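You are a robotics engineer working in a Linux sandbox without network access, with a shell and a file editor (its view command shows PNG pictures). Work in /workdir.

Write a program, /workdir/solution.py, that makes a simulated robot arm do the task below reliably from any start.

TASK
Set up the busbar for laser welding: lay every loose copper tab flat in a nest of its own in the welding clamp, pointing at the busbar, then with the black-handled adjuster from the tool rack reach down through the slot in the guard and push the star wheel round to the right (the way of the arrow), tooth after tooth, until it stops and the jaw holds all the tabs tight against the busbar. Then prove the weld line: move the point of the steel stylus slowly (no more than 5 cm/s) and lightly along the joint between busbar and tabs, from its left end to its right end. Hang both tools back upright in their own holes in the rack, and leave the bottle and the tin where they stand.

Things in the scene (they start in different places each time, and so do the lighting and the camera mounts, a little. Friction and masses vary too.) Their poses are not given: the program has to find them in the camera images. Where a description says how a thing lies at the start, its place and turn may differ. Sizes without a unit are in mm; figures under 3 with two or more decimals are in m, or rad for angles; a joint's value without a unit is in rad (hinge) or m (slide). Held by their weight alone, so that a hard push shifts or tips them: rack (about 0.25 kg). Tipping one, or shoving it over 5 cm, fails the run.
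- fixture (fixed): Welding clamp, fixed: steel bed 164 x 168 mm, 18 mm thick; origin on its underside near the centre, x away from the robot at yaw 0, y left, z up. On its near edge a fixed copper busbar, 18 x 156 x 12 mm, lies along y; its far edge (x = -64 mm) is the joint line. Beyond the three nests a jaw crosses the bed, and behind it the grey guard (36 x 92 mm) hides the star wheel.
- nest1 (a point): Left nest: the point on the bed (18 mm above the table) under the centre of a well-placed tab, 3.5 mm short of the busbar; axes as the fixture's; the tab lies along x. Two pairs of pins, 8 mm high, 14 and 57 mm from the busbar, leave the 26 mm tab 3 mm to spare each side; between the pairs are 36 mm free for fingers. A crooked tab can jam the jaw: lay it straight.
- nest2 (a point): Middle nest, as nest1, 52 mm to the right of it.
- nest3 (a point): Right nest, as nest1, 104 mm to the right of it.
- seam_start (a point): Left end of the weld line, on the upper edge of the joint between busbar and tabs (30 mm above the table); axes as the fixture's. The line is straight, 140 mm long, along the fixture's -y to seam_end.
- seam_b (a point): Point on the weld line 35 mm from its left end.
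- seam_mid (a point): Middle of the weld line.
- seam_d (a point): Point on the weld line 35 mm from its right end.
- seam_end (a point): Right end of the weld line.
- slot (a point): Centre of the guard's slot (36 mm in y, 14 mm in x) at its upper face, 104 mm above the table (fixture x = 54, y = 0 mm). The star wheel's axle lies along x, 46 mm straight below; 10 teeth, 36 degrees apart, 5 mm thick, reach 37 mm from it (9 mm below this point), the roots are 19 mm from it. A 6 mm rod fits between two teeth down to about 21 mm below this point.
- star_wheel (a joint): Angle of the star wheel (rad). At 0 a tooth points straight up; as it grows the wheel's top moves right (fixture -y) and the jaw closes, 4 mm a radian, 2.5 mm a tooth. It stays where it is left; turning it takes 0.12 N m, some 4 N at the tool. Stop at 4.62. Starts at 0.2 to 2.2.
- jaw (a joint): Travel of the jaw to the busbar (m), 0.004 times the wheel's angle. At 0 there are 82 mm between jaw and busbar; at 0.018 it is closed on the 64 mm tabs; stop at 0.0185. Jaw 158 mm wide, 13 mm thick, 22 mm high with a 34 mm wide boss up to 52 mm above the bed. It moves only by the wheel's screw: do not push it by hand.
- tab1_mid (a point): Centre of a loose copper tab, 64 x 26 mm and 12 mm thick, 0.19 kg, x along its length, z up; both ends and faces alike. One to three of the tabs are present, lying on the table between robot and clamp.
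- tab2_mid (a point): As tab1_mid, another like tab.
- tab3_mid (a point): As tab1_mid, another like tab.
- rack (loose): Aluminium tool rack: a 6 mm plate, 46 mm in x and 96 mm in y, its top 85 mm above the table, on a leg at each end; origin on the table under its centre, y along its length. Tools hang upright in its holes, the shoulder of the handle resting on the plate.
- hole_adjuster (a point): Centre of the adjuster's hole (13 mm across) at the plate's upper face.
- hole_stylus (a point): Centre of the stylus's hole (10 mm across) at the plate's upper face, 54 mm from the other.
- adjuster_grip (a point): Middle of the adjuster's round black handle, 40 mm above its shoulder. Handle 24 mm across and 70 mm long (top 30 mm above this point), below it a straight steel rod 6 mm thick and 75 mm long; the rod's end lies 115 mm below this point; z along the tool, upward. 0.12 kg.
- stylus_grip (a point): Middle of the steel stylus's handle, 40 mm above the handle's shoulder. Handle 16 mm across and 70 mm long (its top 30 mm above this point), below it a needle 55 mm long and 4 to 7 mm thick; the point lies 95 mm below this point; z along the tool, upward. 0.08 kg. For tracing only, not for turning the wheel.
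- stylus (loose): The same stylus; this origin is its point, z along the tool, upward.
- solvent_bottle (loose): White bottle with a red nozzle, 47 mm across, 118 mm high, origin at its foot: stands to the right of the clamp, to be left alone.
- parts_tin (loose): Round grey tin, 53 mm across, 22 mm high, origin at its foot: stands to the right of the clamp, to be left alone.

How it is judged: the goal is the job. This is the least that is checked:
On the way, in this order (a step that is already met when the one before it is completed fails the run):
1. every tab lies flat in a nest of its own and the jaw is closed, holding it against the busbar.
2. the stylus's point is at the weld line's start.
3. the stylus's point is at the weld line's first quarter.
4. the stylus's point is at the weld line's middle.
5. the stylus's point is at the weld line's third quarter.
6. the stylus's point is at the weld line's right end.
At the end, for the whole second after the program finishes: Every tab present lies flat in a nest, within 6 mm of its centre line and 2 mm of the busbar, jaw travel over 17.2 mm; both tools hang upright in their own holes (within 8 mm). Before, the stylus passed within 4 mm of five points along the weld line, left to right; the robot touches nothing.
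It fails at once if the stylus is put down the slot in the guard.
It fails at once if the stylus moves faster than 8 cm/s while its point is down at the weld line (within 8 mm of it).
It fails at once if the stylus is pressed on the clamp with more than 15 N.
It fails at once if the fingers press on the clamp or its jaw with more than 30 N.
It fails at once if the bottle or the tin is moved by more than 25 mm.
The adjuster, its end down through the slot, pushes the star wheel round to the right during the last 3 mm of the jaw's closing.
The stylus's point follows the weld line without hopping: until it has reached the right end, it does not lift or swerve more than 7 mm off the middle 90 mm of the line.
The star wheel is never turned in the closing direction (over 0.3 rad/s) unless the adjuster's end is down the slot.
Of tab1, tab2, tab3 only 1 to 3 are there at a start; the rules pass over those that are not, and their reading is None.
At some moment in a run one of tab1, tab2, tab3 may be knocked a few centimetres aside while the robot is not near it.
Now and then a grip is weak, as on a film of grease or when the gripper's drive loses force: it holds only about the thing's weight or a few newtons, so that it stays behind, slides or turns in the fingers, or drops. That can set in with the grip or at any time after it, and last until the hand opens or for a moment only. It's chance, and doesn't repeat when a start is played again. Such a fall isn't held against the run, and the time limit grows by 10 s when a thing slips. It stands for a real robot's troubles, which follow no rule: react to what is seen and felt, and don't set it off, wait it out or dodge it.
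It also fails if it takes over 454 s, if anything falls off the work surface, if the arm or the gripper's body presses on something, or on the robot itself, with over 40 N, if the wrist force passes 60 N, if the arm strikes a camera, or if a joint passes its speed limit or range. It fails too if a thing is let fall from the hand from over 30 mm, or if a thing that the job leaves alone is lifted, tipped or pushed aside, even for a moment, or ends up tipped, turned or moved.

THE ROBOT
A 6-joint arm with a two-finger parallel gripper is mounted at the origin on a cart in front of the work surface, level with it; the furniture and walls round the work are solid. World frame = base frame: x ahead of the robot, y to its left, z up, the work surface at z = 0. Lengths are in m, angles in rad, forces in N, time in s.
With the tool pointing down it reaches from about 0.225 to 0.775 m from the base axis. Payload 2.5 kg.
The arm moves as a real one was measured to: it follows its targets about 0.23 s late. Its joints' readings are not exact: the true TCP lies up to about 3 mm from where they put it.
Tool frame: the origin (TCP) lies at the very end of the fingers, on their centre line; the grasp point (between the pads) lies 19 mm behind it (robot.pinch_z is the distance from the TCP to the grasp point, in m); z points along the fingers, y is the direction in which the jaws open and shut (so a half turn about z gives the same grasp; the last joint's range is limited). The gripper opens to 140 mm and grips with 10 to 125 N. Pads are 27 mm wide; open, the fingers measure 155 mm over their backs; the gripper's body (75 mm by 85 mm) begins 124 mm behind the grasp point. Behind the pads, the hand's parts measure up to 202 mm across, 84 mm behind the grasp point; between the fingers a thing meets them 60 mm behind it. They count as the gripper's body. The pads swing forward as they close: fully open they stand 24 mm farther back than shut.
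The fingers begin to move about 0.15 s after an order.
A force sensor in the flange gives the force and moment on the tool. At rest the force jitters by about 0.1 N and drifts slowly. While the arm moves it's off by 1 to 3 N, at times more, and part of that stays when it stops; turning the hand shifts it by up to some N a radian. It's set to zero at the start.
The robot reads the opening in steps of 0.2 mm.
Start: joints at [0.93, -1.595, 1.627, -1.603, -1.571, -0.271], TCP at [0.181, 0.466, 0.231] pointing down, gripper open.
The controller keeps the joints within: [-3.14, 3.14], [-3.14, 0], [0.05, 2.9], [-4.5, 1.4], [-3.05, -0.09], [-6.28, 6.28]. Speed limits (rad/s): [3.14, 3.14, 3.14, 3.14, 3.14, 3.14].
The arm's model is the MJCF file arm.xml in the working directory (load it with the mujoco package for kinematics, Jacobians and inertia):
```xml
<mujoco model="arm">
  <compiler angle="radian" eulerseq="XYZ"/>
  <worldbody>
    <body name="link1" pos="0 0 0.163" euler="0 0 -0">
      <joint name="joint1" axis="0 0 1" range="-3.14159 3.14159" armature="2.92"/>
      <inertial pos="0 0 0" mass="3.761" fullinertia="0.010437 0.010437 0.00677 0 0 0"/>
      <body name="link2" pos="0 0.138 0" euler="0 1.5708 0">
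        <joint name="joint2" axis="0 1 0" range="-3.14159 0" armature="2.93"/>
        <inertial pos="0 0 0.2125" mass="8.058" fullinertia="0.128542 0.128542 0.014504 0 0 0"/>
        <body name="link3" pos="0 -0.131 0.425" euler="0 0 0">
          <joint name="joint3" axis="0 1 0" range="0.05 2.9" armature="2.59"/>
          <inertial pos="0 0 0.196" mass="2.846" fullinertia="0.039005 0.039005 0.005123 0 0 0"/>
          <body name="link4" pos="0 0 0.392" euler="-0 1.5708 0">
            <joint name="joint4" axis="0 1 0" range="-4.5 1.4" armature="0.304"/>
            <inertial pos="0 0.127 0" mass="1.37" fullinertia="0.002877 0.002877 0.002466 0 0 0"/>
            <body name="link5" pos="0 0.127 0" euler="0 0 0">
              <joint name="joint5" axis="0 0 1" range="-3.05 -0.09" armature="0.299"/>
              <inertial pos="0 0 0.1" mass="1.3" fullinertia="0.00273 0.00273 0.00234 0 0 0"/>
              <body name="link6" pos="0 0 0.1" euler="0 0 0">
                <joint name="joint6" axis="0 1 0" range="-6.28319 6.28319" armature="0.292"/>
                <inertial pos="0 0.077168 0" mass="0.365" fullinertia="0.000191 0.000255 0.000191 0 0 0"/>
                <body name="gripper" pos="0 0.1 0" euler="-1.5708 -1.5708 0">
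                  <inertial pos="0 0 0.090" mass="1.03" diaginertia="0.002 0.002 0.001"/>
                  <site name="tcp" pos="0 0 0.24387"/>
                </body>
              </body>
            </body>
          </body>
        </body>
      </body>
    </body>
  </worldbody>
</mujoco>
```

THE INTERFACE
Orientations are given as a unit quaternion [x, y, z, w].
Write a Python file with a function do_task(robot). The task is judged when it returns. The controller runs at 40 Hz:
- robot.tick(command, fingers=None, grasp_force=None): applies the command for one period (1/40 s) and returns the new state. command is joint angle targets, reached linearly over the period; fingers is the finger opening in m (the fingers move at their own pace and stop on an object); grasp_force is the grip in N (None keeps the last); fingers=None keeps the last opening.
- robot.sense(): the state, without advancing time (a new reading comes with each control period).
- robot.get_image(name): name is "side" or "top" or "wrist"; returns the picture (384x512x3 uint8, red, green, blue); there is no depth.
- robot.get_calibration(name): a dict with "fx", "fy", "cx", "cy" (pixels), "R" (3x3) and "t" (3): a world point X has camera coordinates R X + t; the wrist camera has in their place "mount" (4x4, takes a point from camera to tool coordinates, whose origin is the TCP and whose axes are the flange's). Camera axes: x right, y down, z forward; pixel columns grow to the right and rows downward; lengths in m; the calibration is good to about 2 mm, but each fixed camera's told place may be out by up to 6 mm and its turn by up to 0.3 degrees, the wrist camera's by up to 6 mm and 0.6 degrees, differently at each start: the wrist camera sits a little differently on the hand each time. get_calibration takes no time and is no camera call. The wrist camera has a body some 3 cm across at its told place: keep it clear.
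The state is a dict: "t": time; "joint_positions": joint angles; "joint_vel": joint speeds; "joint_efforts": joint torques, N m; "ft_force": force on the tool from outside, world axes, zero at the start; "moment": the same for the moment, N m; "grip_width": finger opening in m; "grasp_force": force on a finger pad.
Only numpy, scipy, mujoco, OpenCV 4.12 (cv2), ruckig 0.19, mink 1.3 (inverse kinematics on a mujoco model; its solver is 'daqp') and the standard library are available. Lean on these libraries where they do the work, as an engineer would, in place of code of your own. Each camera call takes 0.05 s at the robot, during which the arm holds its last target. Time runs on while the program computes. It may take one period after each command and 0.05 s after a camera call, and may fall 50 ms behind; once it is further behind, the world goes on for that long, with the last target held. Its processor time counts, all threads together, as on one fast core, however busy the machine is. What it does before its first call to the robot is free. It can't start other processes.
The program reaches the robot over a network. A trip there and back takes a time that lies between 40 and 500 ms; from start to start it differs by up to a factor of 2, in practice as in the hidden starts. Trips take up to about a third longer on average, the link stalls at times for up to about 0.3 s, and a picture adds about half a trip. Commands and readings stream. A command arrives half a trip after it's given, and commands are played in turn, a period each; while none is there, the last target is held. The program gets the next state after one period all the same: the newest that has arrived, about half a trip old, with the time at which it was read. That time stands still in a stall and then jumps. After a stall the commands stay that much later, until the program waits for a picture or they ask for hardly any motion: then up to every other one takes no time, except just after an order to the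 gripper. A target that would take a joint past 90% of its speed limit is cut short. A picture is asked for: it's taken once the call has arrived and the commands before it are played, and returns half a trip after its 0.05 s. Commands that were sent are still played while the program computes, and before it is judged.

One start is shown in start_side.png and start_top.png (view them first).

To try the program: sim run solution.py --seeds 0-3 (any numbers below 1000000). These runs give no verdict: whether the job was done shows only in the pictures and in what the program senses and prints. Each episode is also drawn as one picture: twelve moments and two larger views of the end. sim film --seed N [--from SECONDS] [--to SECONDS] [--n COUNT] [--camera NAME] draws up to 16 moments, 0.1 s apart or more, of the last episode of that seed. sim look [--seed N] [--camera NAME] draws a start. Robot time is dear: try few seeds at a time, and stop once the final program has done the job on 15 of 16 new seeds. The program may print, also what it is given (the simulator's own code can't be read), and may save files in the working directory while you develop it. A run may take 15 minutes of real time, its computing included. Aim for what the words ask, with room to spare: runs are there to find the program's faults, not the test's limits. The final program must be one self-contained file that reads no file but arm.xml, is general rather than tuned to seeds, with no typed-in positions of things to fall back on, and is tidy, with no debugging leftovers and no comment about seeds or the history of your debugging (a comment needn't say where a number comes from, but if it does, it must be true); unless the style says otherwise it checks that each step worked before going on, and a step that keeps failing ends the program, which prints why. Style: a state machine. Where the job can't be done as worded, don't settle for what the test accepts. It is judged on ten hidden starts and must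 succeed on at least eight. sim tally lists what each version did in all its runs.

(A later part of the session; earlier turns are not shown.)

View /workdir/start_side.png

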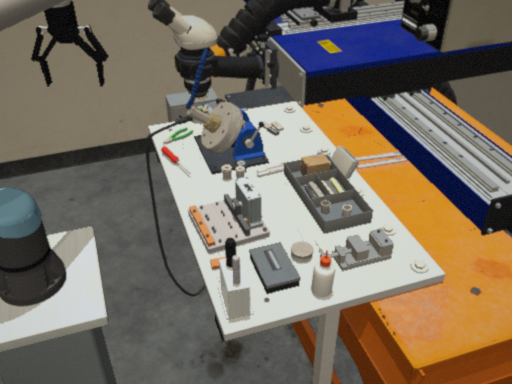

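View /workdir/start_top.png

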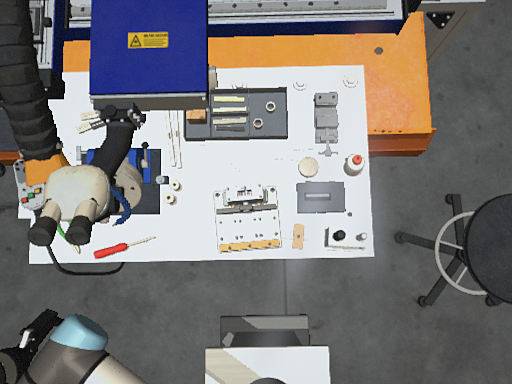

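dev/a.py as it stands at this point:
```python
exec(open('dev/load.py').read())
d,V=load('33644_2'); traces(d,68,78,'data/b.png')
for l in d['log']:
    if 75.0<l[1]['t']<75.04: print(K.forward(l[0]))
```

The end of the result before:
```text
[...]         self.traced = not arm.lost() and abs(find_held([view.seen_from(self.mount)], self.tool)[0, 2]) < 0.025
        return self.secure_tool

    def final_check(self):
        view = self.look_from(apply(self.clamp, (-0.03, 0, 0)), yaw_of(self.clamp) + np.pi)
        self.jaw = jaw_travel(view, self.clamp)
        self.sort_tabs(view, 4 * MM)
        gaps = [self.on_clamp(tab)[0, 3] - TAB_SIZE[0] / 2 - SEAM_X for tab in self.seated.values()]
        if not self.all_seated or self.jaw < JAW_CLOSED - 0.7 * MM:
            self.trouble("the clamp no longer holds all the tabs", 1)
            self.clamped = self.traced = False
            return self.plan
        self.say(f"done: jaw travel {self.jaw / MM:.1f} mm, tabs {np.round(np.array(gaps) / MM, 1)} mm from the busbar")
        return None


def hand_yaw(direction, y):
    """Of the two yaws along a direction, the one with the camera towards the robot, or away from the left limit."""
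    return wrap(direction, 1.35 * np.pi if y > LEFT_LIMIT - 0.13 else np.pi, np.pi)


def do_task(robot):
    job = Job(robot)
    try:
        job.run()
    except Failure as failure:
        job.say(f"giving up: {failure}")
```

```bash
cd /workdir && ls -t pics | head; sim tally | tail -30; cat > /tmp/a.py <<'E'
exec(open('/workdir/dev/load.py').read())
for key,t0 in (('24630_2',50),('14246_1',55)):
    d,V=load(key); print(key); peaks(d)
    print([(round(v.t,1),v.state) for v in V])
    L=d['log']
    for l in L[-200::20]+[L[-1]]:
        st=l[1]; T=K.forward(st['joint_positions']); print(round(st['t'],1),T[:3,3],T[:3,2],np.round(st['joint_positions'],2),np.round(st['ft_force'],1),round(st['grip_width'],4))
    sheet([v for v in V if v.t>t0][:16],f'/tmp/s_{key}.png')
E
python3 /tmp/a.py
```

```text
film_34_11.png
film_34_6.png
film_34_5.png
film_34_2.png
part_6_2.png
film_30_8.png
film_30_6.png
film_30_3.png
film_30_2.png
part_5_3.png
version 1, dev/p0.py: 1 runs, on seeds 0; peak wrist force 0 N, highest fall 0 mm, largest shift of a thing to be left alone 0 mm
version 2, dev/p1.py: 2 runs, on seeds 0,4; peak wrist force 1 N, highest fall 0 mm, largest shift of a thing to be left alone 0 mm
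version 3, dev/p2.py: 1 runs, on seeds 4; peak wrist force 22 N, highest fall 0 mm, largest shift of a thing to be left alone 0 mm
version 4, dev/try.py: 1 runs, on seeds 0; peak wrist force 60 N, highest fall 785 mm, largest shift of a thing to be left alone 0 mm
version 5, dev/try.py: 1 runs, on seeds 2; peak wrist force 16 N, highest fall 0 mm, largest shift of a thing to be left alone 0 mm
version 6, dev/p3.py: 4 runs, on seeds 2,5-6,8; peak wrist force 7 N, highest fall 0 mm, largest shift of a thing to be left alone 0 mm
version 7, dev/try.py: 4 runs, on seeds 4-5,8,11; peak wrist force 54 N, highest fall 0 mm, largest shift of a thing to be left alone 0 mm
version 8, dev/try.py: 4 runs, on seeds 3,7-8,12; peak wrist force 29 N, highest fall 0 mm, largest shift of a thing to be left alone 0 mm
version 9, dev/inject.py: 4 runs, on seeds 2-3,5-6; peak wrist force 42 N, highest fall 1001 mm, largest shift of a thing to be left alone 0 mm
version 10, dev/inject.py: 4 runs, on seeds 2-3,6,8; peak wrist force 65 N, highest fall 14 mm, largest shift of a thing to be left alone 0 mm
version 11, dev/inject.py: 4 runs, on seeds 2-3,6,8; peak wrist force 37 N, highest fall 4 mm, largest shift of a thing to be left alone 0 mm
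version 12, dev/inject.py: 4 runs, on seeds 2,5-6,11; peak wrist force 63 N, highest fall 4 mm, largest shift of a thing to be left alone 0 mm
The program as it stands hasn't run.
24630_2
   23.65 [-2.9394 -0.5299 16.2837] [0.4181 0.1404 0.003 ] 0.024888
   55.725 [-5.13   -2.9704 16.9758] [ 0.4249 -0.0355  0.003 ] 0.024888
   94.5667 [-5.2429 -3.289  16.339 ] [0.4285 0.0522 0.003 ] 0.024888
[(4.8, 'calibrate'), (8.0, 'calibrate'), (11.2, 'calibrate'), (14.1, 'calibrate'), (18.7, 'locate_tab'), (28.5, 'check_nests'), (31.2, 'locate_tab'), (40.2, 'carry_tab'), (48.0, 'check_nests'), (50.6, 'locate_tab'), (59.4, 'carry_tab'), (67.2, 'check_nests'), (69.3, 'locate_tab'), (71.5, 'locate_tab'), (79.1, 'carry_tab'), (87.0, 'check_nests'), (89.5, 'locate_tab'), (115.6, 'check_nests'), (118.2, 'locate_tab'), (120.4, 'locate_tab')]
128.3 [ 0.4294 -0.0438  0.0577] [-0.0003  0.0001 -1.    ] [-0.42 -1.65  2.14 -2.06 -1.57 -2.04] [-1.3 -1.3 -1.6] 0.0627
128.8 [ 0.4281 -0.0405  0.0579] [-0.0004  0.0002 -1.    ] [-0.41 -1.66  2.15 -2.06 -1.57 -2.58] [-2.4 -2.6 -2.1] 0.0627
129.3 [ 0.4264 -0.0362  0.0579] [-0.0004  0.0002 -1.    ] [-0.4  -1.66  2.15 -2.06 -1.57 -3.3 ] [-2.2 -3.9 -1.8] 0.0627
129.8 [ 0.4258 -0.0347  0.0579] [-0.0004  0.0002 -1.    ] [-0.4  -1.66  2.15 -2.06 -1.57 -3.54] [-0.8 -4.1 -2.2] 0.0627
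130.4 [ 0.4258 -0.0347  0.0579] [-0.0004  0.0002 -1.    ] [-0.4  -1.66  2.15 -2.06 -1.57 -3.54] [-0.7 -3.4 -2.3] 0.0627
130.9 [ 0.426  -0.0348  0.0578] [ 0.0311  0.0005 -0.9995] [-0.41 -1.69  2.18 -2.1  -1.55 -3.55] [-0.1 -3.7 -1.4] 0.0627
131.4 [ 0.4255 -0.0351  0.0564] [ 0.4757  0.0111 -0.8795] [-0.68 -2.02  2.63 -2.57 -1.26 -3.75] [-2.8 -3.7 -2.9] 0.0627
131.8 [ 0.4257 -0.0348  0.0577] [ 0.6393  0.0007 -0.7689] [-0.87 -2.16  2.82 -2.73 -1.06 -3.88] [-3.  -3.3 -4.5] 0.0627
132.3 [ 0.4258 -0.0347  0.0578] [ 0.6437  0.0002 -0.7652] [-0.87 -2.17  2.83 -2.73 -1.05 -3.88] [-2.8 -3.5 -4.7] 0.0627
132.8 [ 0.4258 -0.0347  0.0578] [ 0.6438  0.0002 -0.7652] [-0.87 -2.17  2.83 -2.73 -1.05 -3.88] [-2.7 -3.7 -4.7] 0.0627
133.3 [ 0.4258 -0.0347  0.0532] [ 0.6438  0.0002 -0.7652] [-0.87 -2.14  2.84 -2.77 -1.05 -3.88] [-3.2 -3.6 -3.8] 0.0627
14246_1
[(4.6, 'calibrate'), (7.7, 'calibrate'), (10.7, 'calibrate'), (13.5, 'calibrate'), (17.4, 'find_rack'), (20.5, 'find_rack'), (23.4, 'locate_tab'), (32.8, 'check_nests'), (35.5, 'locate_tab'), (43.9, 'carry_tab'), (51.7, 'check_nests'), (54.2, 'locate_tab'), (62.5, 'carry_tab'), (70.3, 'check_nests'), (72.8, 'locate_tab')]
78.9 [0.5213 0.206  0.0216] [-0.0007 -0.0002 -1.    ] [ 0.14 -1.3   1.86 -2.13 -1.57 -3.56] [ 0.8  1.6 -1.4] 0.0251
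79.5 [0.5213 0.2058 0.0563] [-0.0002 -0.     -1.    ] [ 0.13 -1.34  1.82 -2.04 -1.57 -3.56] [ 1.1  2.5 -1.5] 0.0251
79.9 [0.5145 0.1843 0.0578] [-0.0005 -0.     -1.    ] [ 0.1  -1.38  1.85 -2.04 -1.57 -3.29] [ 1.3  2.  -1.5] 0.0251
80.5 [0.4978 0.1303 0.0579] [-0.0004  0.     -1.    ] [-0.01 -1.45  1.94 -2.06 -1.57 -2.64] [ 1.5  1.4 -1.2] 0.0251
80.9 [0.4848 0.0887 0.0579] [-0.0004  0.     -1.    ] [-0.09 -1.5   1.99 -2.06 -1.57 -2.14] [ 0.2 -0.1 -1.9] 0.0251
81.5 [0.4723 0.0493 0.0579] [-0.0004  0.     -1.    ] [-0.18 -1.54  2.04 -2.07 -1.57 -1.67] [-0.1  0.3 -1.8] 0.0251
81.9 [0.4716 0.0473 0.0579] [-0.0004  0.0001 -1.    ] [-0.19 -1.55  2.04 -2.07 -1.57 -1.64] [ 0.3 -0.3 -1. ] 0.0251
82.5 [0.4716 0.0473 0.0578] [-0.0004  0.0001 -1.    ] [-0.19 -1.55  2.04 -2.07 -1.57 -1.64] [ 0.2 -0.  -1.1] 0.0251
83.0 [0.4716 0.0473 0.0485] [-0.0004  0.0001 -1.    ] [-0.19 -1.53  2.06 -2.09 -1.57 -1.64] [-0.3 -0.6 -1. ] 0.0251
83.5 [0.4716 0.0473 0.0337] [-0.0004  0.0001 -1.    ] [-0.19 -1.51  2.08 -2.14 -1.57 -1.64] [ 0.8 -0.8 -1.3] 0.0251
84.0 [0.4716 0.0473 0.0193] [-0.0004  0.0001 -1.    ] [-0.19 -1.49  2.1  -2.18 -1.57 -1.64] [-0.1 -0.7 -1.2] 0.0251
```

View /tmp/s_24630_2.png

View /workdir/pics/film_34_6.png

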